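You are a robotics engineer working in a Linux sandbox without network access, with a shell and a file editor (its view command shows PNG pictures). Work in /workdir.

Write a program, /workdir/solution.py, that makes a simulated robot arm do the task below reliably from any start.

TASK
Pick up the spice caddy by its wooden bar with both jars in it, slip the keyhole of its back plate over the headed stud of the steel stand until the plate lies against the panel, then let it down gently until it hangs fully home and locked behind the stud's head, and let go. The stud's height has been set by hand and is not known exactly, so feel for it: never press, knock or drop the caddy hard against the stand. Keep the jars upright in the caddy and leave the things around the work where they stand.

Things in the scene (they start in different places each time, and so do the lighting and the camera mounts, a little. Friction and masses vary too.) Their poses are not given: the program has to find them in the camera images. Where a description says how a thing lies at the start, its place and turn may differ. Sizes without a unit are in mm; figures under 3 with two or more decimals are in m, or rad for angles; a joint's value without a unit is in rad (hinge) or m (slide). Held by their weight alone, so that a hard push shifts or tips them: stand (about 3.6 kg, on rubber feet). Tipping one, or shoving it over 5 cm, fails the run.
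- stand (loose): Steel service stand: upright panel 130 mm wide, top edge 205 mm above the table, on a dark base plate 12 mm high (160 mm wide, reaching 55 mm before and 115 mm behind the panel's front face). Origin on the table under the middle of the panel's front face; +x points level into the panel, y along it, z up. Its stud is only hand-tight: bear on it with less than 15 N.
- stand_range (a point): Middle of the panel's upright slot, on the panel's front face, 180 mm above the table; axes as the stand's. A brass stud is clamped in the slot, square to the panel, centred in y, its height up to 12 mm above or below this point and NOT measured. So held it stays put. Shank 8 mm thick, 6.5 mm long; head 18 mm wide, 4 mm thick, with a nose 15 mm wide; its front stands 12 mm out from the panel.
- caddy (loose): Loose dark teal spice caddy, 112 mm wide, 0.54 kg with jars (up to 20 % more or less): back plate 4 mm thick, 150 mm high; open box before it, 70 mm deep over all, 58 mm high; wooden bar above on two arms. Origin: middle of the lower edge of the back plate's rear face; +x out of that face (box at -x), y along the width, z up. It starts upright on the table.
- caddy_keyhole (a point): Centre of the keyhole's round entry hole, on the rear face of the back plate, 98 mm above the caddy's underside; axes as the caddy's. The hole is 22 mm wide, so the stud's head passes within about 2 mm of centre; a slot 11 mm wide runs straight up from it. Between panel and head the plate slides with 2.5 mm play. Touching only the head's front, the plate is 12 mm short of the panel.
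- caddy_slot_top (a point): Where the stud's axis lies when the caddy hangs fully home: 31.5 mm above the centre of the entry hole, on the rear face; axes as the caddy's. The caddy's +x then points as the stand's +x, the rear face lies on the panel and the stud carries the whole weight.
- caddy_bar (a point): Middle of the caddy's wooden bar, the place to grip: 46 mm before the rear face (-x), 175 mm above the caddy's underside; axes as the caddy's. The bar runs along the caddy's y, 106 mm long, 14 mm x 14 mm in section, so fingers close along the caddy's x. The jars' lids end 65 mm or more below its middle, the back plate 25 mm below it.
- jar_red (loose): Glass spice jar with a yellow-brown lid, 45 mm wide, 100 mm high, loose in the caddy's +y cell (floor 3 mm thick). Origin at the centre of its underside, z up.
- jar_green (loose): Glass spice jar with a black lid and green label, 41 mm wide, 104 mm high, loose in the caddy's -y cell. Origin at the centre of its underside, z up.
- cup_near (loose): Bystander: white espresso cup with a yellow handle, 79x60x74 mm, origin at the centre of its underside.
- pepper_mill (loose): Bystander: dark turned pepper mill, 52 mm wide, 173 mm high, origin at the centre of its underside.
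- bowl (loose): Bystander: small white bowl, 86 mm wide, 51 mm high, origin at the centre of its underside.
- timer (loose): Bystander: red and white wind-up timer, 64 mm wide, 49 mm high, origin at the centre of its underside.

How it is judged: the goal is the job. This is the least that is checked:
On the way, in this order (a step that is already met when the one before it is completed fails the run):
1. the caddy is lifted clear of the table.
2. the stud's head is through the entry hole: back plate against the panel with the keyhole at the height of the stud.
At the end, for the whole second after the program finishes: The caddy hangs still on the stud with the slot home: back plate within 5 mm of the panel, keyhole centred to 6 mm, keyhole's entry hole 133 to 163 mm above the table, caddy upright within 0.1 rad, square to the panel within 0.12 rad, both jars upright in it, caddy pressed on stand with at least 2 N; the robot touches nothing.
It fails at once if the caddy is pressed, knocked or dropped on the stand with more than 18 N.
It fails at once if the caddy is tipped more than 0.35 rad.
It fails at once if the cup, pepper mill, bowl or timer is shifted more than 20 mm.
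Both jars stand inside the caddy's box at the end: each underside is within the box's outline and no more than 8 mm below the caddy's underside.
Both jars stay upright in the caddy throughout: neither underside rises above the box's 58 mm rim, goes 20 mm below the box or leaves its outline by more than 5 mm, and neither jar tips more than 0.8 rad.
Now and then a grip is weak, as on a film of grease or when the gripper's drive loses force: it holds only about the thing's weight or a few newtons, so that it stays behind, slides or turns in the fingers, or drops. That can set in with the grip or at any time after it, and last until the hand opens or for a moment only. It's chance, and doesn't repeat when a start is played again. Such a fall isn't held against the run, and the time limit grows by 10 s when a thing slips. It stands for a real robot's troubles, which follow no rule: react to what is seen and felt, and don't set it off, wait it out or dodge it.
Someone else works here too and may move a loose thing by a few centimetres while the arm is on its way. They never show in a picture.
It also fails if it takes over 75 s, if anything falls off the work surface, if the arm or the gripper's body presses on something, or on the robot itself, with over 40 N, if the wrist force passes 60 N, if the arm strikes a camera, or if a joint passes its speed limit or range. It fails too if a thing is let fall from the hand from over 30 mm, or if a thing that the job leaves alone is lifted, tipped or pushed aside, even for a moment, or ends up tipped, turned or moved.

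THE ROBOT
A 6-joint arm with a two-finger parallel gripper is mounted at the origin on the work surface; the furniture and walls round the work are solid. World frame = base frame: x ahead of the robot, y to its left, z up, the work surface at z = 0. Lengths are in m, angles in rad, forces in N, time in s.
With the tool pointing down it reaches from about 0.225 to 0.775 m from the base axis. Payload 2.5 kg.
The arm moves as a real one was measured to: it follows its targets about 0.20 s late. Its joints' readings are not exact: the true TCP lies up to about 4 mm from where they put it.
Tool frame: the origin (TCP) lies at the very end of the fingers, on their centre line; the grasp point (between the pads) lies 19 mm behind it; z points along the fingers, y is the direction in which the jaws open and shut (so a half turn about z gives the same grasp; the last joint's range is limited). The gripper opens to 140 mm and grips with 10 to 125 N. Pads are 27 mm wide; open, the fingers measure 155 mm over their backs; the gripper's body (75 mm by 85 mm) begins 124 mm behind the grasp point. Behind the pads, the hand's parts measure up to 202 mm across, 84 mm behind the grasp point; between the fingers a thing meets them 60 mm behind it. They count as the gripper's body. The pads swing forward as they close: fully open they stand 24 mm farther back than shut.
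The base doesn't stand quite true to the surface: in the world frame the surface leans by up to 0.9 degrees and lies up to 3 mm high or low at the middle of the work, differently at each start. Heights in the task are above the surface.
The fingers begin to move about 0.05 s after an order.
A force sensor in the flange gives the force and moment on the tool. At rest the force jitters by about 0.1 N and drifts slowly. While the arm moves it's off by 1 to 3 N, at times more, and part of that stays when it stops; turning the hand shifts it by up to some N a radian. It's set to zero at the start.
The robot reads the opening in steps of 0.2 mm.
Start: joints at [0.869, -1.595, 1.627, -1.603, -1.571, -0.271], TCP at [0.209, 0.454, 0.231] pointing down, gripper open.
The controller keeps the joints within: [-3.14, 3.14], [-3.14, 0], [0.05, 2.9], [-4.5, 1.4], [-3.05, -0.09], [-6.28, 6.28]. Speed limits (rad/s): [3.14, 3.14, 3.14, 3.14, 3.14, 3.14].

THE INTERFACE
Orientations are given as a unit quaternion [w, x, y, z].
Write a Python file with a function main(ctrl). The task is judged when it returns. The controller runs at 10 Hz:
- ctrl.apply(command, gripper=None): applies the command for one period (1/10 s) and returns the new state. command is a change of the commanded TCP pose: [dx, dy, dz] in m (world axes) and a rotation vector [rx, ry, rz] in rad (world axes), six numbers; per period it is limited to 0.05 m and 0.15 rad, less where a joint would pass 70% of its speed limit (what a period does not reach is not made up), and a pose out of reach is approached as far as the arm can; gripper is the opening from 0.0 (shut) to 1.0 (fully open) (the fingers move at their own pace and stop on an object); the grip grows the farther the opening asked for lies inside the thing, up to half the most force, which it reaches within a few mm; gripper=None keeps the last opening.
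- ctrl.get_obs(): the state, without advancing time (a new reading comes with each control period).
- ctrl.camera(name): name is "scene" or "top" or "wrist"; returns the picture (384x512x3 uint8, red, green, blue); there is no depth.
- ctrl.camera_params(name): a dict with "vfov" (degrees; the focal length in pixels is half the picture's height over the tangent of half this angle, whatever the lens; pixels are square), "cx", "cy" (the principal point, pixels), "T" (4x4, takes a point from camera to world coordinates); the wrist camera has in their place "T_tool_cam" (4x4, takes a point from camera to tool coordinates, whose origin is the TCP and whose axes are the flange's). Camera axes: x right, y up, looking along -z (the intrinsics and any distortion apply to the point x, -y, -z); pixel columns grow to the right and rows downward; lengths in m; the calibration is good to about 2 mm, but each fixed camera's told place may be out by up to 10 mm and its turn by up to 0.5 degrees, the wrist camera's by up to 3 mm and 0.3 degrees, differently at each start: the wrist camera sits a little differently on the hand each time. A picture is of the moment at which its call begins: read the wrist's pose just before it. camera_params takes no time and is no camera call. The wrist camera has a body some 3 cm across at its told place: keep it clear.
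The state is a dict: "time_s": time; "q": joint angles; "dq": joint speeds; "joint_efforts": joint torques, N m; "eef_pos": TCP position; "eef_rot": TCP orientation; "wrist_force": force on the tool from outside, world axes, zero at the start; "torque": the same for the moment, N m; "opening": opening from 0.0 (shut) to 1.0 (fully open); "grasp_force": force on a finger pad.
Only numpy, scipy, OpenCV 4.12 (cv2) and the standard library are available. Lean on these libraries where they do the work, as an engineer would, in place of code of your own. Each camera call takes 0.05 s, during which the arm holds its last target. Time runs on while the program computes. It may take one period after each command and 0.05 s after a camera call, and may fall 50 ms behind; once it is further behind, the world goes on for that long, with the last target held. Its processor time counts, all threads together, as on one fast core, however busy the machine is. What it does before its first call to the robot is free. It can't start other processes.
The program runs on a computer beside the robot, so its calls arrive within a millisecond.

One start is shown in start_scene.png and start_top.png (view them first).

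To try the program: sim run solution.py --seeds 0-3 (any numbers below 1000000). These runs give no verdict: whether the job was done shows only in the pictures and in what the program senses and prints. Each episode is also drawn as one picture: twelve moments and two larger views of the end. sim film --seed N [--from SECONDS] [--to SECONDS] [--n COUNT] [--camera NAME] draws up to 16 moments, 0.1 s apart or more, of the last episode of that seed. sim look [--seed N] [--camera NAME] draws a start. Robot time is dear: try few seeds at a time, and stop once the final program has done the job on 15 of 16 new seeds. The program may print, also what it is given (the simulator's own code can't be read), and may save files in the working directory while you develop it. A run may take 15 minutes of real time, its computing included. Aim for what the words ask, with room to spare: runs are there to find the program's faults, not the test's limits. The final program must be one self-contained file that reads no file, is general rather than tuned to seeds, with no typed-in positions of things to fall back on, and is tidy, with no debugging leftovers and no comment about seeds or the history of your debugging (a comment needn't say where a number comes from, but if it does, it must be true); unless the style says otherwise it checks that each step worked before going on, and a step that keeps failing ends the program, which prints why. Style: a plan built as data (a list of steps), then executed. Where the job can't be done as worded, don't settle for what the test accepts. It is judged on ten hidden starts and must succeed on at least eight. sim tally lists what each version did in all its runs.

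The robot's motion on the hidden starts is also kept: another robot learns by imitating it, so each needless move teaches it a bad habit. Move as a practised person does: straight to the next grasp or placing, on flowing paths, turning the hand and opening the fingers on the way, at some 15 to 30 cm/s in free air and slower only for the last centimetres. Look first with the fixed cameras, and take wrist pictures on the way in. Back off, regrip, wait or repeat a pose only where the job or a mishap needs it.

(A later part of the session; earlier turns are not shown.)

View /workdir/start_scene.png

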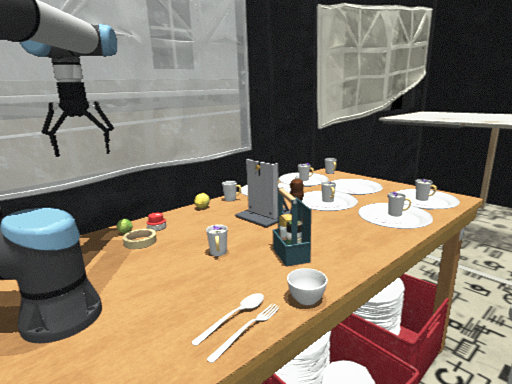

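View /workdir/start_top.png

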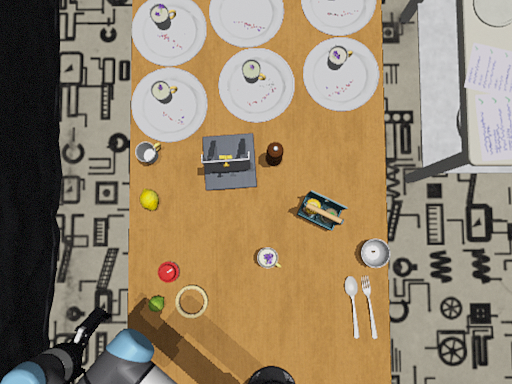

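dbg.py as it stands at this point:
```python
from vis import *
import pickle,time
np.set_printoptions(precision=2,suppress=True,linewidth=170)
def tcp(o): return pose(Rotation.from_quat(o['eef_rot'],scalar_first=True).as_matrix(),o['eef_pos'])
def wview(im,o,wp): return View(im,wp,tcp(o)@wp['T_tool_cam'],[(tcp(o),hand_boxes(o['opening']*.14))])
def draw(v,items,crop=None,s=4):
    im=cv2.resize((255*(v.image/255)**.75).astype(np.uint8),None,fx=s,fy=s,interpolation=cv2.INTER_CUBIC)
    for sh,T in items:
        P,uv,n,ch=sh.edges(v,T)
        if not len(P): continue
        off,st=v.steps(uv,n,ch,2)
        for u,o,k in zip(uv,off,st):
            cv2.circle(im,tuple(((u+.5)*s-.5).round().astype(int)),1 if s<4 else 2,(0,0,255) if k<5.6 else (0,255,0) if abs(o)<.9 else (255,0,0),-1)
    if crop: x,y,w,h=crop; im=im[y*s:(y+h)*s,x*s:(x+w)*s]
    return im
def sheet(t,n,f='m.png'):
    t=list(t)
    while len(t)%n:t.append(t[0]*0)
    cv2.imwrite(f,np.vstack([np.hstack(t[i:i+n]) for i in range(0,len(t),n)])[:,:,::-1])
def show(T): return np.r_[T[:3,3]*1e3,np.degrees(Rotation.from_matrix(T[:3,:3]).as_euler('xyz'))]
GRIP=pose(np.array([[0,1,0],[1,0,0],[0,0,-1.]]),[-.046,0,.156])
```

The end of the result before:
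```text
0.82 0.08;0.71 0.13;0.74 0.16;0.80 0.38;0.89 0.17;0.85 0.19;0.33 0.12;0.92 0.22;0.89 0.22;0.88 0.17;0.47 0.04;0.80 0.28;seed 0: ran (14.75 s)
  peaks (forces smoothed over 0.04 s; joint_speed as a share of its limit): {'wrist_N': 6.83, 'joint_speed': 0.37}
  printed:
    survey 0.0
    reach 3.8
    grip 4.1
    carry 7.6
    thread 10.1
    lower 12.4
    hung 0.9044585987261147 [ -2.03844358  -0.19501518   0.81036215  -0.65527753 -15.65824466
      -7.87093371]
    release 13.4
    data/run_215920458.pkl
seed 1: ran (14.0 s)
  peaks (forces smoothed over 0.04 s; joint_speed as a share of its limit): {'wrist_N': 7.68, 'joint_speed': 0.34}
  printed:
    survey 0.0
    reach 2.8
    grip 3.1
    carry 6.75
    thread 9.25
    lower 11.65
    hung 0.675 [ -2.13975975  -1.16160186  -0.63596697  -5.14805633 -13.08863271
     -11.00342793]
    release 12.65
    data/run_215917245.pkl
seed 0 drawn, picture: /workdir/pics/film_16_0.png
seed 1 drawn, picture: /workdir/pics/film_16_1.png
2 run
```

View /workdir/pics/film_16_0.png

```bash
cd /workdir; cat > lg.py <<'E'
from dbg import *
import sys
d=pickle.load(open(sys.argv[1],'rb'));want=sys.argv[2].split(',')
for o,a,g,st,j in d['log']:
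    if st not in want and want!=['all']: continue
    s='%5.2f %-7s'%(o['time_s'],st)
    if st in('thread','lower','release','unhook') and j['key'] is not None:
        R=j['stand'][:3,:3];pl=transform(np.linalg.solve(j['stand'],tcp(o)@j['held']),np.array([0,0,.098]))
        z=np.array([0,0,j['stud'][0]])
        print(s,(j['key']-z)*1e3,(pl-z)*1e3,'F',(o['wrist_force']-j['free'])@R,'T',o['torque']@R,'%.1f %.0f'%(o['opening']*140,o['grasp_force']))
    else:
        print(s,(o['eef_pos']*1e3).round(0),(a[:3]*1e3).round(1),'%.3f'%a[5],'F',o['wrist_force'].round(1),'%.1f %.0f'%(o['opening']*140,o['grasp_force']), '' if j['held'] is None else show(GRIP@j['held']).round(1), '%.1f'%(j['stud'][0]*1e3),show(j['stand'] if st=='carry' else j['caddy']).round(1))
E
python3 lg.py data/run_215920458.pkl all; python3 lg.py data/run_215917245.pkl thread,lower,release
```

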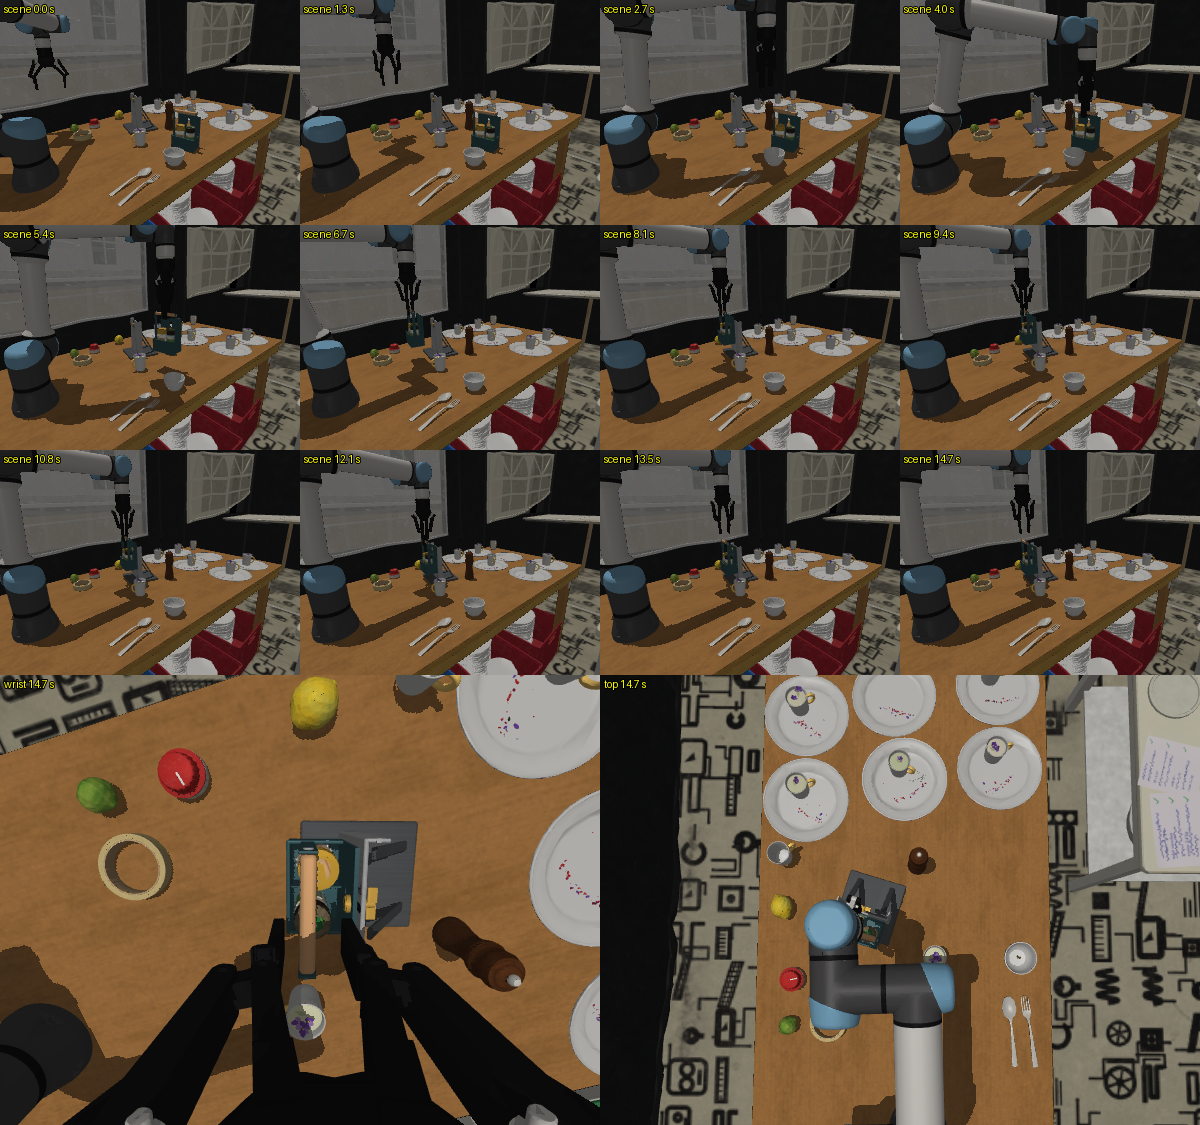

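```text
 0.15 reach   [209. 454. 231.] [ 2.4 -4.3  1.2] 0.000 F [-0.2  0.6 -0.5] 130.1 0  180.0 [ 625.7 -198.9    0.     0.     0.    13. ]
 0.25 reach   [210. 452. 232.] [  8.  -14.3   3.9] 0.002 F [-0.6  1.  -0.8] 105.1 0  180.0 [ 625.7 -198.9    0.     0.     0.    13. ]
 0.35 reach   [215. 444. 234.] [ 10.  -17.9   4.8] 0.006 F [-0.6  2.1 -0. ] 80.2 0  180.0 [ 625.7 -198.9    0.     0.     0.    13. ]
 0.45 reach   [223. 430. 238.] [ 13.2 -23.6   6.4] 0.013 F [-0.5  1.1  0.1] 60.3 0  180.0 [ 625.7 -198.9    0.     0.     0.    13. ]
 0.55 reach   [234. 411. 243.] [ 14.3 -25.5   6.9] 0.021 F [-0.8  1.1 -1.1] 60.1 0  180.0 [ 625.7 -198.9    0.     0.     0.    13. ]
 0.65 reach   [247. 389. 249.] [ 14.3 -25.5   6.9] 0.026 F [-0.9  1.4  0.1] 60.1 0  180.0 [ 625.7 -198.9    0.     0.     0.    13. ]
 0.75 reach   [261. 365. 256.] [ 14.3 -25.5   6.5] 0.032 F [-1.7 -0.1  0.6] 60.1 0  180.0 [ 625.7 -198.9    0.     0.     0.    13. ]
 0.85 reach   [275. 340. 262.] [ 14.4 -25.7   5.5] 0.036 F [-0.7 -0.4  0.1] 60.1 0  180.0 [ 625.7 -198.9    0.     0.     0.    13. ]
 0.95 reach   [289. 314. 268.] [ 14.5 -25.9   4.4] 0.039 F [-1.6 -0.3 -0.4] 60.1 0  180.0 [ 625.7 -198.9    0.     0.     0.    13. ]
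 1.05 reach   [304. 289. 273.] [ 14.6 -26.    3.4] 0.042 F [-1.6  0.5  0.1] 60.1 0  180.0 [ 625.7 -198.9    0.     0.     0.    13. ]
 1.15 reach   [318. 263. 278.] [ 14.6 -26.1   2.4] 0.044 F [-1.4  0.5 -0. ] 60.1 0  180.0 [ 625.7 -198.9    0.     0.     0.    13. ]
 1.25 reach   [333. 237. 281.] [ 14.7 -26.1   1.3] 0.045 F [-2.5  0.4  0.1] 60.1 0  180.0 [ 625.7 -198.9    0.     0.     0.    13. ]
 1.35 reach   [347. 211. 283.] [ 14.7 -26.2   0.3] 0.045 F [-2.9  0.9 -0.9] 60.1 0  180.0 [ 625.7 -198.9    0.     0.     0.    13. ]
 1.45 reach   [362. 185. 284.] [ 14.7 -26.2   0. ] 0.045 F [-3.1 -0.4 -0.1] 60.1 0  180.0 [ 625.7 -198.9    0.     0.     0.    13. ]
 1.55 reach   [376. 159. 285.] [ 14.7 -26.2   0. ] 0.044 F [-3.5  0.8  0.1] 60.1 0  180.0 [ 625.7 -198.9    0.     0.     0.    13. ]
 1.65 reach   [391. 133. 285.] [ 14.7 -26.2   0. ] 0.042 F [-3.5  1.   0.5] 60.1 0  180.0 [ 625.7 -198.9    0.     0.     0.    13. ]
 1.75 reach   [406. 107. 285.] [ 14.7 -26.2   0. ] 0.039 F [-4.1  0.8 -0.5] 60.1 0  180.0 [ 625.7 -198.9    0.     0.     0.    13. ]
 1.90 reach   [425.  72. 285.] [ 14.7 -26.2   0. ] 0.036 F [-4.4  0.  -0.1] 60.1 0  180.0 [ 625.7 -198.9    0.     0.     0.    13. ]
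 2.00 reach   [437.  50. 285.] [ 22.  -39.3   0. ] 0.045 F [-5.8  1.   0.1] 60.1 0  180.0 [ 625.7 -198.9    0.     0.     0.    13. ]
 2.15 reach   [459.  10. 285.] [ 14.7 -26.2   0. ] 0.024 F [-5.8  0.2 -0.5] 60.1 0  180.0 [ 625.7 -198.9    0.     0.     0.    13. ]
 2.25 reach   [473. -14. 285.] [ 22.  -39.3   0. ] 0.024 F [-6.1  0.7  0.5] 60.1 0  180.0 [ 625.7 -198.9    0.     0.     0.    13. ]
 2.40 reach   [496. -55. 285.] [ 14.7 -26.2   0. ] 0.007 F [-5.7 -0.6 -0.6] 60.1 0  180.0 [ 625.7 -198.9    0.     0.     0.    13. ]
 2.50 reach   [509. -79. 286.] [ 22.  -39.3   0. ] 0.001 F [-7.   0.5 -0.3] 60.1 0  180.0 [ 625.7 -198.9    0.     0.     0.    13. ]
 2.65 reach   [ 532. -120.  286.] [ 13.6 -26.   -1.1] 0.005 F [-5.5 -0.7 -0.1] 60.1 0  180.0 [ 625.7 -200.4    0.8    0.    -0.2   13.5]
 2.75 reach   [ 545. -144.  285.] [ 14.3 -26.2 -11.7] 0.002 F [-5.9  0.2  0.2] 60.1 0  180.0 [ 625.7 -200.4    0.8    0.    -0.2   13.5]
 2.90 reach   [ 562. -177.  276.] [  5.8 -11.2 -14. ] 0.001 F [-5.2 -1.8  0.8] 60.1 0  180.0 [ 624.8 -200.5    0.8    0.1   -0.    13.5]
 3.00 reach   [ 570. -191.  266.] [  4.5  -8.4 -32.2] 0.000 F [-6.1 -2.2  2.1] 60.1 0  180.0 [ 624.8 -200.5    0.8    0.1   -0.    13.5]
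 3.15 reach   [ 577. -205.  239.] [ -0.1  -0.6 -21.1] -0.001 F [-5.4 -1.2 -0.2] 60.1 0  180.0 [ 624.3 -200.4    1.2    0.2   -0.1   13.4]
 3.25 reach   [ 579. -209.  221.] [ -0.2  -0.  -22.1] -0.000 F [-5.6 -1.3  0.9] 60.1 0  180.0 [ 624.3 -200.4    1.2    0.2   -0.1   13.4]
 3.40 reach   [ 580. -211.  194.] [ -0.1  -0.  -10.2] -0.001 F [-6.3 -1.  -0.1] 60.1 0  180.0 [ 624.1 -200.5    1.1    0.2   -0.    13.3]
 3.50 reach   [ 580. -211.  182.] [-0.1 -0.  -9.5] -0.001 F [-5.6 -0.4 -0.3] 60.1 0  180.0 [ 624.1 -200.5    1.1    0.2   -0.    13.3]
 3.60 reach   [ 579. -212.  172.] [-0.  -0.  -3.1] -0.000 F [-6.3 -0.8 -0.9] 60.1 0  180.0 [ 624.1 -200.5    1.1    0.2   -0.    13.3]
 3.70 reach   [ 579. -212.  165.] [ 0.  0. -3.] 0.000 F [-6.  -0.8 -0.1] 60.1 0  180.0 [ 624.1 -200.5    1.1    0.2   -0.    13.3]
 3.80 reach   [ 579. -211.  161.] [0. 0. 0.] 0.000 F [-5.8 -1.  -0. ] 60.1 0  180.0 [ 624.1 -200.5    1.1    0.2   -0.    13.3]
 3.90 grip    [ 579. -212.  159.] [0. 0. 0.] 0.000 F [-5.8 -1.1 -0.3] 50.1 0  180.0 [ 624.1 -200.5    1.1    0.2   -0.    13.3]
 4.00 grip    [ 579. -212.  158.] [0. 0. 0.] 0.000 F [-6.3 -0.5  0.1] 25.1 0  180.0 [ 624.1 -200.5    1.1    0.2   -0.    13.3]
 4.10 grip    [ 579. -212.  158.] [0. 0. 0.] 0.000 F [-7.8 -0.6  5.4] 11.5 63  180.0 [ 624.1 -200.5    1.1    0.2   -0.    13.3]
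 4.20 carry   [ 579. -212.  158.] [0.  0.  3.6] 0.000 F [-6.5 -1.2  0.3] 11.5 62 [-0.1  0.2 -0.6  0.   0.   0. ] 180.0 [559.3 144.3   0.    0.    0.  -18. ]
 4.35 carry   [ 579. -211.  159.] [-0.4  0.2  6.3] 0.004 F [-5.8 -1.1 -6. ] 11.5 61 [-0.5  0.  -0.6  0.1  0.4 -0.4] 180.0 [559.3 144.3   0.    0.    0.  -18. ]
 4.45 carry   [ 579. -211.  163.] [-0.2  0.1 20.5] 0.001 F [-5.7 -0.5 -7.5] 11.5 61 [-0.5  0.  -0.6  0.1  0.4 -0.4] 180.0 [559.3 144.3   0.    0.    0.  -18. ]
 4.55 carry   [ 579. -211.  175.] [-0.2  0.2 19.3] 0.001 F [-5.5 -0.1 -6.8] 11.5 61 [-0.5  0.  -0.6  0.1  0.4 -0.4] 180.0 [559.3 144.3   0.    0.    0.  -18. ]
 4.70 carry   [ 579. -211.  197.] [-1.8  2.4 18.2] -0.000 F [-6.  -1.3 -5.4] 11.5 61 [-0.7 -0.2 -0.7  0.1  0.5 -0.3] 180.0 [559.3 144.3   0.    0.    0.  -18. ]
 4.80 carry   [ 577. -210.  211.] [-6.9  9.  20.1] -0.000 F [-5.5 -1.7 -6.6] 11.5 61 [-0.7 -0.2 -0.7  0.1  0.5 -0.3] 180.0 [559.3 144.3   0.    0.    0.  -18. ]
 4.90 carry   [ 574. -205.  228.] [-7.4  9.6  8.9] -0.002 F [-5.1 -1.7 -4.6] 11.5 61 [-0.7 -0.2 -0.7  0.1  0.5 -0.3] 180.0 [559.3 144.3   0.    0.    0.  -18. ]
 5.05 carry   [ 566. -194.  247.] [-9.6 12.4  5.2] -0.008 F [-5.5 -1.8 -4.8] 11.5 61 [-0.8 -0.2 -0.7  0.   0.5 -0.3] 180.0 [559.3 144.3   0.    0.    0.  -18. ]
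 5.15 carry   [ 559. -185.  253.] [-18.8  24.4   1.6] -0.026 F [-5.8 -3.  -5.5] 11.5 61 [-0.8 -0.2 -0.7  0.   0.5 -0.3] 180.0 [559.3 144.3   0.    0.    0.  -18. ]
 5.25 carry   [ 546. -169.  257.] [-15.2  19.7   0. ] -0.031 F [-5.5 -2.8 -4.6] 11.5 61 [-0.8 -0.2 -0.7  0.   0.5 -0.3] 180.0 [559.3 144.3   0.    0.    0.  -18. ]
 5.40 carry   [ 527. -143.  260.] [-15.3  19.8  -0. ] -0.039 F [-5.6 -0.8 -6.1] 11.5 61 [-0.8 -0.3 -0.7  0.   0.5 -0.3] 180.0 [559.3 144.3   0.    0.    0.  -18. ]
 5.50 carry   [ 514. -127.  260.] [-22.9  29.7  -0. ] -0.068 F [-4.8 -2.7 -5.4] 11.5 61 [-0.8 -0.3 -0.7  0.   0.5 -0.3] 180.0 [559.3 144.3   0.    0.    0.  -18. ]
 5.60 carry   [ 497. -105.  261.] [-15.3  19.8  -0. ] -0.050 F [-5.1 -0.1 -4.9] 11.5 61 [-0.8 -0.3 -0.7  0.   0.5 -0.3] 180.0 [559.3 144.3   0.    0.    0.  -18. ]
 5.75 carry   [475. -75. 261.] [-15.2  19.8  -0.1] -0.051 F [-4.  -0.9 -5. ] 11.5 61 [-0.8 -0.2 -0.6  0.   0.5 -0.3] 180.0 [559.3 144.3   0.    0.    0.  -18. ]
 5.85 carry   [461. -58. 261.] [-20.8  31.2  -0. ] -0.076 F [-2.9 -2.1 -5.6] 11.5 61 [-0.8 -0.2 -0.6  0.   0.5 -0.3] 180.0 [559.3 144.3   0.    0.    0.  -18. ]
 5.95 carry   [446. -34. 261.] [-10.8  22.6  -0. ] -0.048 F [-2.8 -0.  -4.7] 11.5 61 [-0.8 -0.2 -0.6  0.   0.5 -0.3] 180.0 [559.3 144.3   0.    0.    0.  -18. ]
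 6.10 carry   [426.  -3. 261.] [-10.6  21.3   0. ] -0.026 F [-2.7  0.4 -4.8] 11.5 61 [-0.7 -0.3 -0.6 -0.   0.5 -0.3] 180.0 [554.5 144.   -0.3   0.4   0.3 -16.3]
 6.20 carry   [417.  16. 261.] [-7.2 35.2  0. ] -0.047 F [-2.8 -1.9 -5. ] 11.5 61 [-0.7 -0.3 -0.6 -0.   0.5 -0.3] 180.0 [554.5 144.   -0.3   0.4   0.3 -16.3]
 6.35 carry   [406.  51. 261.] [-0.7 23.7  0.7] -0.024 F [-3.  -0.3 -4.7] 11.5 61 [-0.8 -0.5 -0.5 -0.   0.5 -0.3] 180.3 [554.6 143.8   0.5   0.5   0.4 -16.4]
 6.50 carry   [402.  79. 261.] [ 2.2 36.7  0.7] -0.021 F [-3.2 -2.2 -5.7] 11.5 61 [-0.8 -0.5 -0.5 -0.1  0.5 -0.3] 180.4 [554.7 143.8   1.2   0.5   0.4 -16.4]
 6.65 carry   [403. 112. 262.] [ 2.6 28.8  0.9] -0.001 F [-1.4 -1.1 -5.6] 11.5 61 [-0.7 -0.6 -0.5 -0.1  0.4 -0.3] 180.5 [554.2 143.7   2.4   0.5   0.4 -16.4]
 6.80 carry   [405. 142. 262.] [ 8.5 16.3 -1.2] 0.000 F [-2.6  0.2 -5.2] 11.5 61 [-0.7 -0.6 -0.5 -0.1  0.5 -0.4] 180.6 [554.1 143.8   2.6   0.5   0.4 -16.4]
 6.95 carry   [411. 162. 262.] [15.   5.8 -3.3] 0.000 F [-3.   0.7 -4.6] 11.5 61 [-0.7 -0.6 -0.4 -0.1  0.5 -0.4] 180.5 [554.2 143.8   2.9   0.6   0.4 -16.4]
 7.10 carry   [423. 173. 259.] [23.3 -4.6 -5.6] 0.000 F [-3.1  1.7 -4.5] 11.5 61 [-0.7 -0.6 -0.4 -0.1  0.5 -0.4] 180.5 [554.2 143.7   3.1   0.6   0.4 -16.4]
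 7.25 carry   [443. 173. 255.] [19.2 -6.5 -4.8] 0.000 F [-2.5  0.9 -5.8] 11.5 61 [-0.7 -0.5 -0.4 -0.1  0.5 -0.4] 180.5 [553.9 143.7   3.1   0.6   0.4 -16.4]
 7.40 carry   [462. 169. 250.] [12.3 -4.3 -3. ] 0.000 F [-1.6  0.5 -4.7] 11.5 61 [-0.8 -0.6 -0.4 -0.1  0.5 -0.4] 180.5 [553.7 143.6   3.2   0.7   0.4 -16.4]
 7.50 carry   [473. 165. 247.] [ 6.6 -2.3 -1.6] 0.000 F [-1.2  0.4 -5. ] 11.5 61 [-0.8 -0.6 -0.4 -0.1  0.5 -0.4] 180.5 [553.7 143.6   3.2   0.7   0.4 -16.4]
 7.60 carry   [482. 162. 245.] [ 2.7 -0.9 -0.7] -0.000 F [-0.9  0.2 -5.6] 11.5 61 [-0.8 -0.6 -0.4 -0.1  0.5 -0.4] 180.5 [553.7 143.6   3.2   0.7   0.4 -16.4]
 7.70 thread  [-17.2   0.    0. ] [-23.12   0.07   1.  ] F [-0.3   0.04  0.05] T [-0.04 -0.03  0.01] 11.5 61
 7.80 thread  [-16.4   0.    0. ] [-19.81  -0.02   0.38] F [-0.06  0.31  0.24] T [-0.04  0.05  0.  ] 11.5 61
 7.90 thread  [-15.5   0.    0. ] [-18.02  -0.07   0.09] F [-0.43  0.    0.26] T [-0.03  0.09  0.01] 11.5 61
 8.00 thread  [-14.73   0.     0.  ] [-16.84  -0.09   0.01] F [-0.52 -0.25  0.28] T [-0.04  0.1   0.01] 11.5 61
 8.10 thread  [-13.98   0.     0.  ] [-15.86  -0.09  -0.03] F [-0.24  0.22  0.46] T [-0.03  0.1  -0.  ] 11.5 61
 8.20 thread  [-13.15   0.     0.  ] [-15.03  -0.07  -0.04] F [-0.39 -0.24  0.27] T [-0.03  0.11  0.01] 11.5 61
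 8.30 thread  [-12.37   0.     0.  ] [-14.22  -0.11  -0.08] F [-0.31 -0.25  0.24] T [-0.05  0.13  0.01] 11.5 61
 8.40 thread  [-11.57   0.     0.  ] [-13.39  -0.08  -0.04] F [-0.56 -0.53  0.41] T [-0.04  0.13  0.01] 11.5 61
 8.50 thread  [-10.83   0.     0.  ] [-12.64  -0.07  -0.05] F [-0.3  -0.08  0.3 ] T [-0.03  0.11  0.  ] 11.5 61
 8.60 thread  [-10.02   0.     0.  ] [-11.81  -0.08  -0.02] F [-0.41 -0.37  0.24] T [-0.04  0.11  0.01] 11.5 61
 8.70 thread  [-9.25  0.    0.  ] [-11.06  -0.12  -0.07] F [-0.43 -0.32  0.25] T [-0.04  0.12  0.  ] 11.5 61
 8.80 thread  [-8.48  0.    0.  ] [-10.29  -0.08  -0.05] F [-0.32 -0.27  0.18] T [-0.03  0.12  0.01] 11.5 61
 8.90 thread  [-7.67  0.    0.  ] [-9.5  -0.08 -0.04] F [-0.64 -0.36  0.03] T [-0.03  0.12  0.01] 11.5 61
 9.00 thread  [-6.96  0.    0.  ] [-8.7  -0.06  0.  ] F [-0.57 -0.51  0.31] T [-0.04  0.12  0.02] 11.5 61
 9.10 thread  [-6.23  0.    0.  ] [-7.94 -0.11 -0.04] F [-0.75 -0.36  0.19] T [-0.05  0.13  0.01] 11.5 61
 9.20 thread  [-5.56  0.    0.  ] [-7.22 -0.09 -0.07] F [-0.49 -0.52  0.18] T [-0.04  0.1   0.01] 11.5 61
 9.30 thread  [-4.81  0.    0.  ] [-6.53 -0.08 -0.07] F [-0.45 -0.45  0.32] T [-0.03  0.12 -0.  ] 11.5 61
 9.40 thread  [-4.04  0.    0.  ] [-5.79 -0.1  -0.05] F [-0.38 -0.34  0.27] T [-0.03  0.12  0.  ] 11.5 61
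 9.50 thread  [-3.25  0.    0.  ] [-5.04 -0.07 -0.06] F [-0.6  -0.4  -0.02] T [-0.03  0.11 -0.01] 11.5 61
 9.60 thread  [-2.54  0.    0.  ] [-4.25 -0.1  -0.02] F [-0.29 -0.47  0.39] T [-0.04  0.11  0.01] 11.5 61
 9.70 thread  [-1.72  0.    0.  ] [-3.53 -0.1  -0.07] F [-0.44 -0.62  0.26] T [-0.05  0.12  0.02] 11.5 61
 9.80 thread  [-0.95  0.    0.  ] [-2.75 -0.07 -0.02] F [-0.44 -0.35  0.14] T [-0.05  0.12  0.02] 11.5 61
 9.90 thread  [-0.19  0.    0.  ] [-1.95 -0.09 -0.01] F [-0.64 -0.33  0.26] T [-0.05  0.12  0.02] 11.5 61
10.00 thread  [0.52 0.   0.  ] [-1.4  -0.06 -0.14] F [-2.62 -0.47  0.72] T [-0.03  0.95 -0.11] 11.5 61
10.10 thread  [0.63 0.   0.  ] [-1.08 -0.04 -0.26] F [-4.94 -0.36  1.29] T [-0.02  1.77 -0.21] 11.5 62
10.20 lower   [-0.57  0.   -1.  ] [-0.89  0.01 -0.37] F [-5.92 -0.37  1.42] T [-0.05  2.13 -0.26] 11.5 62
10.30 lower   [-1.17  0.   -2.1 ] [-1.1  -0.01 -0.79] F [-4.36 -0.52  1.35] T [-0.08  1.63 -0.2 ] 11.5 62
10.40 lower   [-1.77  0.   -3.24] [-1.42 -0.06 -1.54] F [-2.74 -0.24  0.89] T [-0.07  0.94 -0.12] 11.5 62
10.50 lower   [-2.17  0.   -4.44] [-1.71 -0.04 -2.4 ] F [-0.69 -0.09  0.69] T [-0.04  0.27 -0.02] 11.5 61
10.60 lower   [-2.17  0.   -5.64] [-2.1  -0.06 -3.51] F [ 0.01 -0.15  0.74] T [-0.04  0.11  0.01] 11.5 61
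10.70 lower   [-2.17  0.   -6.84] [-2.33 -0.07 -4.64] F [ 0.12 -0.16  0.66] T [-0.03  0.11  0.01] 11.5 61
10.80 lower   [-2.17  0.   -8.04] [-2.48 -0.08 -5.86] F [-0.4  -0.45  0.46] T [-0.03  0.12  0.  ] 11.5 61
10.90 lower   [-2.17  0.   -9.86] [-2.5  -0.09 -7.11] F [-0.12 -0.11  0.71] T [-0.04  0.11  0.01] 11.5 61
11.00 lower   [ -2.17   0.   -12.78] [-2.51 -0.08 -8.6 ] F [ 0.05 -0.12  0.14] T [-0.02  0.1  -0.  ] 11.5 62
11.10 lower   [ -2.17   0.   -15.78] [ -2.5   -0.08 -10.79] F [-0.16 -0.79  0.33] T [-0.02  0.11  0.01] 11.5 62
11.20 lower   [ -2.17  -0.02 -18.78] [ -2.51  -0.11 -13.41] F [-0.52 -0.15  0.17] T [-0.04  0.1   0.01] 11.5 62
11.30 lower   [ -2.17  -0.02 -21.78] [ -2.53  -0.12 -16.34] F [-0.49 -0.57  0.57] T [-0.04  0.11  0.01] 11.5 62
11.40 lower   [ -2.17  -0.02 -24.1 ] [ -2.55  -0.1  -19.27] F [-0.32 -0.46  0.48] T [-0.04  0.1  -0.  ] 11.5 62
11.50 lower   [ -2.17  -0.02 -25.52] [ -2.59  -0.12 -21.89] F [-0.38 -0.24 -0.28] T [-0.04  0.12  0.02] 11.5 62
11.60 lower   [ -2.17  -0.02 -26.41] [ -2.58  -0.12 -23.92] F [-0.44 -0.26  0.39] T [-0.02  0.11  0.01] 11.5 62
11.70 lower   [ -2.17  -0.02 -27.11] [ -2.59  -0.11 -25.38] F [-0.22 -0.41  0.26] T [-0.04  0.1   0.  ] 11.5 62
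11.80 lower   [ -2.17  -0.02 -27.81] [ -2.55  -0.12 -26.34] F [ 0.06 -0.09  0.52] T [-0.04  0.11 -0.  ] 11.5 62
11.90 lower   [ -2.17  -0.02 -28.51] [ -2.56  -0.09 -27.16] F [ 0.2  -0.28  0.23] T [-0.04  0.1  -0.  ] 11.5 62
12.00 lower   [ -2.17  -0.02 -29.21] [ -2.54  -0.09 -27.89] F [ 0.02 -0.27  0.33] T [-0.03  0.1  -0.  ] 11.5 62
12.10 lower   [ -2.17  -0.02 -29.91] [ -2.57  -0.11 -28.68] F [-0.11 -0.45  0.14] T [-0.03  0.1  -0.01] 11.5 62
12.20 lower   [ -2.17  -0.02 -30.61] [ -2.57  -0.1  -29.37] F [-0.   -0.24  0.53] T [-0.04  0.1   0.  ] 11.5 62
12.30 lower   [ -2.17  -0.02 -31.31] [ -2.54  -0.11 -30.03] F [-0.62 -0.1   0.59] T [-0.04  0.13  0.01] 11.5 62
12.40 lower   [ -2.17  -0.02 -32.01] [ -2.4   -0.04 -30.53] F [-1.42 -0.28  4.6 ] T [-0.09  0.24 -0.  ] 11.5 62
12.50 release [ -2.17  -0.02 -32.01] [ -2.27   0.02 -30.94] F [-0.07 -0.02  5.88] T [-0.02  0.04  0.01] 21.5 0
12.60 release [ -2.17  -0.02 -32.01] [ -2.18  -0.01 -31.23] F [ 0.09 -0.03  5.82] T [-0.03  0.04 -0.  ] 39.8 0
12.70 release [ -2.17  -0.02 -32.01] [ -2.25   0.03 -31.18] F [-0.15 -0.07  5.34] T [-0.03  0.05  0.01] 40.0 0
12.80 release [ -2.17  -0.02 -32.01] [ -2.3   -0.03 -29.4 ] F [-0.31  0.12  4.82] T [-0.02  0.04  0.02] 40.0 0
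12.90 release [ -2.17  -0.02 -32.01] [ -2.37   0.09 -23.31] F [-0.39 -0.26  4.27] T [-0.04  0.04  0.01] 40.0 0
13.00 release [ -2.17  -0.02 -32.01] [ -2.3    0.27 -12.12] F [ 0.06 -0.52  5.12] T [-0.03  0.04  0.01] 40.0 0
13.10 release [ -2.17  -0.02 -32.01] [-2.16  0.47  0.93] F [-0.25  0.27  4.97] T [-0.03  0.04  0.  ] 40.0 0
13.20 release [ -2.17  -0.02 -32.01] [-2.22  0.64 12.77] F [-0.31 -0.28  5.89] T [-0.04  0.03  0.02] 40.0 0
13.30 release [ -2.17  -0.02 -32.01] [-2.29  0.7  22.43] F [ 0.09 -0.43  5.03] T [-0.05  0.03  0.01] 40.0 0
13.40 release [ -2.17  -0.02 -32.01] [-2.43  0.78 29.77] F [-0.46 -0.2   5.54] T [-0.03  0.04 -0.  ] 40.0 0
 6.85 thread  [-17.2   0.    0. ] [-21.84   0.27   0.69] F [-0.36  0.44 -0.33] T [-0.03 -0.09 -0.03] 11.5 61
 6.95 thread  [-16.4   0.    0. ] [-19.26   0.32   0.06] F [-0.35 -0.07  0.36] T [-0.02 -0.03 -0.03] 11.5 61
 7.05 thread  [-15.5   0.    0. ] [-17.77   0.26  -0.08] F [ 0.02 -0.65 -0.08] T [-0.02  0.01 -0.05] 11.5 61
 7.15 thread  [-14.59   0.     0.  ] [-16.67   0.26  -0.15] F [-0.39 -0.25  0.35] T [-0.02  0.01 -0.03] 11.5 61
 7.25 thread  [-13.81   0.     0.  ] [-15.71   0.24  -0.17] F [-0.7  -0.36  0.18] T [-0.03  0.01 -0.03] 11.5 61
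 7.35 thread  [-13.12   0.     0.  ] [-14.83   0.27  -0.2 ] F [-0.82 -0.58  0.22] T [-0.01  0.02 -0.03] 11.5 61
 7.45 thread  [-12.47   0.     0.  ] [-14.03   0.28  -0.2 ] F [-0.45 -0.39  0.29] T [-0.02  0.02 -0.03] 11.5 61
 7.55 thread  [-11.7   0.    0. ] [-13.32   0.27  -0.17] F [-0.67 -0.35  0.22] T [-0.02  0.01 -0.03] 11.5 61
 7.65 thread  [-11.01   0.     0.  ] [-12.57   0.26  -0.15] F [-0.44 -0.49  0.2 ] T [-0.02  0.01 -0.03] 11.5 61
 7.75 thread  [-10.24   0.     0.  ] [-11.88   0.27  -0.23] F [-0.47 -0.71  0.59] T [-0.02  0.01 -0.04] 11.5 61
 7.85 thread  [-9.48 -0.    0.  ] [-11.15   0.26  -0.17] F [-0.46 -0.1   0.33] T [-0.02  0.02 -0.03] 11.5 61
 7.95 thread  [-8.72 -0.    0.  ] [-10.42   0.24  -0.19] F [-0.22 -0.55  0.33] T [-0.02  0.02 -0.05] 11.5 61
 8.05 thread  [-7.89 -0.    0.  ] [-9.64  0.22 -0.17] F [-0.37 -0.15  0.27] T [-0.02  0.02 -0.04] 11.5 61
 8.15 thread  [-7.1 -0.   0. ] [-8.86  0.23 -0.22] F [-0.28 -0.34  0.53] T [-0.04  0.01 -0.04] 11.5 61
 8.25 thread  [-6.28 -0.    0.  ] [-8.08  0.26 -0.22] F [-0.5  -0.25  0.19] T [-0.02  0.02 -0.04] 11.5 61
 8.35 thread  [-5.53 -0.    0.  ] [-7.24  0.24 -0.14] F [-0.53 -0.44  0.28] T [-0.02  0.02 -0.03] 11.5 61
 8.45 thread  [-4.79 -0.    0.  ] [-6.47  0.28 -0.21] F [-0.26 -0.21  0.03] T [-0.01  0.02 -0.03] 11.5 61
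 8.55 thread  [-3.97 -0.    0.  ] [-5.73  0.24 -0.21] F [-0.44 -0.1   0.43] T [-0.02  0.   -0.03] 11.5 61
 8.65 thread  [-3.2 -0.   0. ] [-4.94  0.23 -0.19] F [-0.56 -0.22  0.11] T [-0.01  0.01 -0.03] 11.5 61
 8.75 thread  [-2.47 -0.    0.  ] [-4.13  0.22 -0.18] F [-0.34 -0.31  0.31] T [-0.02  0.01 -0.04] 11.5 61
 8.85 thread  [-1.67 -0.    0.  ] [-3.4   0.19 -0.19] F [-0.4  -0.21  0.24] T [-0.02  0.02 -0.03] 11.5 61
 8.95 thread  [-0.89 -0.    0.  ] [-2.61  0.25 -0.19] F [-0.52 -0.23  0.13] T [-0.02  0.03 -0.02] 11.5 61
 9.05 thread  [-0.15 -0.    0.  ] [-1.82  0.25 -0.21] F [-0.32 -0.31  0.1 ] T [-0.01  0.01 -0.04] 11.5 61
 9.15 thread  [ 0.66 -0.    0.  ] [-1.3   0.24 -0.24] F [-2.65 -0.23  0.68] T [ 0.04  0.91 -0.15] 11.5 61
 9.25 thread  [ 0.76 -0.    0.  ] [-0.95  0.18 -0.38] F [-5.18  0.    0.98] T [ 0.06  1.87 -0.2 ] 11.5 62
 9.35 lower   [-0.44 -0.   -1.  ] [-0.85  0.05 -0.52] F [-6.73 -0.11  1.2 ] T [ 0.06  2.32 -0.2 ] 11.5 62
 9.45 lower   [-1.04 -0.   -2.19] [-1.    0.   -0.87] F [-5.17 -0.39  1.13] T [-0.07  1.75 -0.21] 11.5 62
 9.55 lower   [-1.64 -0.   -3.39] [-1.28  0.07 -1.62] F [-2.68 -0.19  0.8 ] T [-0.07  0.96 -0.15] 11.5 62
 9.65 lower   [-2.03 -0.   -4.59] [-1.6   0.13 -2.7 ] F [-0.87 -0.45  0.6 ] T [-0.02  0.28 -0.07] 11.5 61
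 9.75 lower   [-2.07 -0.   -5.79] [-1.87  0.25 -3.77] F [-0.24 -0.19  0.87] T [-0.01  0.02 -0.04] 11.5 61
 9.85 lower   [-2.07 -0.   -6.99] [-2.14  0.26 -5.  ] F [-0.54 -0.22  0.59] T [-0.01  0.03 -0.04] 11.5 61
 9.95 lower   [-2.07 -0.   -8.19] [-2.28  0.26 -6.16] F [-0.51 -0.29  0.21] T [-0.03  0.02 -0.04] 11.5 61
10.05 lower   [ -2.07  -0.   -10.1 ] [-2.32  0.21 -7.38] F [ 0.03 -0.19  0.74] T [-0.01  0.01 -0.04] 11.5 61
10.15 lower   [ -2.07  -0.   -13.1 ] [-2.37  0.19 -8.97] F [-0.01 -0.41  0.89] T [-0.    0.01 -0.04] 11.5 61
10.25 lower   [ -2.07  -0.   -16.1 ] [ -2.33   0.22 -11.16] F [-0.11 -0.49  0.53] T [-0.01  0.02 -0.04] 11.5 62
10.35 lower   [ -2.07  -0.   -19.1 ] [ -2.36   0.21 -13.85] F [-0.29 -0.56  0.68] T [-0.02  0.02 -0.05] 11.5 62
10.45 lower   [ -2.07  -0.   -22.1 ] [ -2.36   0.23 -16.8 ] F [ 0.05 -0.1   0.98] T [-0.01  0.01 -0.04] 11.5 61
10.55 lower   [ -2.07  -0.   -24.3 ] [ -2.35   0.25 -19.69] F [-0.05 -0.4   0.14] T [-0.02  0.02 -0.04] 11.5 61
10.65 lower   [ -2.07  -0.   -25.65] [ -2.34   0.25 -22.28] F [-0.1  -0.3   0.24] T [-0.02  0.03 -0.05] 11.5 61
10.75 lower   [ -2.07  -0.   -26.48] [ -2.37   0.31 -24.29] F [ 0.04 -0.27  0.25] T [-0.02  0.01 -0.04] 11.5 61
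10.85 lower   [ -2.07  -0.   -27.18] [ -2.37   0.26 -25.63] F [-0.13 -0.04  0.49] T [-0.01  0.01 -0.04] 11.5 62
10.95 lower   [ -2.07  -0.   -27.88] [ -2.38   0.28 -26.64] F [ 0.08 -0.15  0.51] T [-0.02  0.02 -0.05] 11.5 62
11.05 lower   [ -2.07  -0.   -28.58] [ -2.36   0.26 -27.44] F [-0.04 -0.09  0.4 ] T [-0.02  0.01 -0.05] 11.5 62
11.15 lower   [ -2.07  -0.   -29.28] [ -2.33   0.27 -28.13] F [-0.   -0.34  0.02] T [-0.02  0.02 -0.05] 11.5 62
11.25 lower   [ -2.07  -0.   -29.98] [ -2.37   0.25 -28.84] F [-0.11 -0.37  0.44] T [-0.02  0.01 -0.04] 11.5 62
11.35 lower   [ -2.07  -0.   -30.68] [ -2.33   0.28 -29.6 ] F [ 0.12 -0.37  0.15] T [-0.02  0.01 -0.05] 11.5 62
11.45 lower   [ -2.07  -0.   -31.38] [ -2.36   0.28 -30.25] F [ 0.   -0.54  0.37] T [-0.02  0.01 -0.04] 11.5 62
11.55 lower   [ -2.07  -0.   -32.08] [ -2.36   0.24 -30.98] F [ 0.02 -0.41  0.87] T [-0.01  0.02 -0.04] 11.5 62
11.65 lower   [ -2.07  -0.   -32.78] [ -2.3    0.1  -31.44] F [-0.55 -0.17  4.37] T [ 0.1   0.11 -0.06] 11.5 62
11.75 release [ -2.07  -0.   -32.78] [ -2.17   0.06 -31.8 ] F [ 0.11 -0.31  5.99] T [-0.01 -0.06 -0.03] 21.5 0
11.85 release [ -2.07  -0.   -32.78] [ -2.08  -0.01 -32.04] F [-0.24 -0.58  6.07] T [-0.   -0.04 -0.04] 39.8 0
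11.95 release [ -2.07  -0.   -32.78] [ -2.16   0.04 -32.06] F [-0.36 -0.56  5.68] T [-0.   -0.04 -0.05] 40.0 0
12.05 release [ -2.07  -0.   -32.78] [ -2.22   0.07 -30.22] F [-0.11 -0.61  5.18] T [-0.01 -0.05 -0.04] 40.0 0
12.15 release [ -2.07  -0.   -32.78] [ -2.3    0.08 -24.1 ] F [-0.08 -0.22  4.46] T [-0.01 -0.05 -0.03] 40.0 0
12.25 release [ -2.07  -0.   -32.78] [ -2.29  -0.01 -12.95] F [-0.06 -0.09  5.44] T [-0.   -0.04 -0.04] 40.0 0
12.35 release [ -2.07  -0.   -32.78] [-2.35 -0.19  0.18] F [ 0.14 -0.73  5.47] T [-0.01 -0.04 -0.04] 40.0 0
12.45 release [ -2.07  -0.   -32.78] [-2.5  -0.22 12.01] F [ 0.02 -0.32  6.23] T [-0.02 -0.05 -0.04] 40.0 0
12.55 release [ -2.07  -0.   -32.78] [-2.68 -0.21 21.66] F [ 0.17 -0.39  6.42] T [-0.01 -0.05 -0.04] 40.0 0
12.65 release [ -2.07  -0.   -32.78] [-2.81 -0.12 29.02] F [-0.1  -0.11  6.44] T [ 0.   -0.04 -0.03] 40.0 0
```

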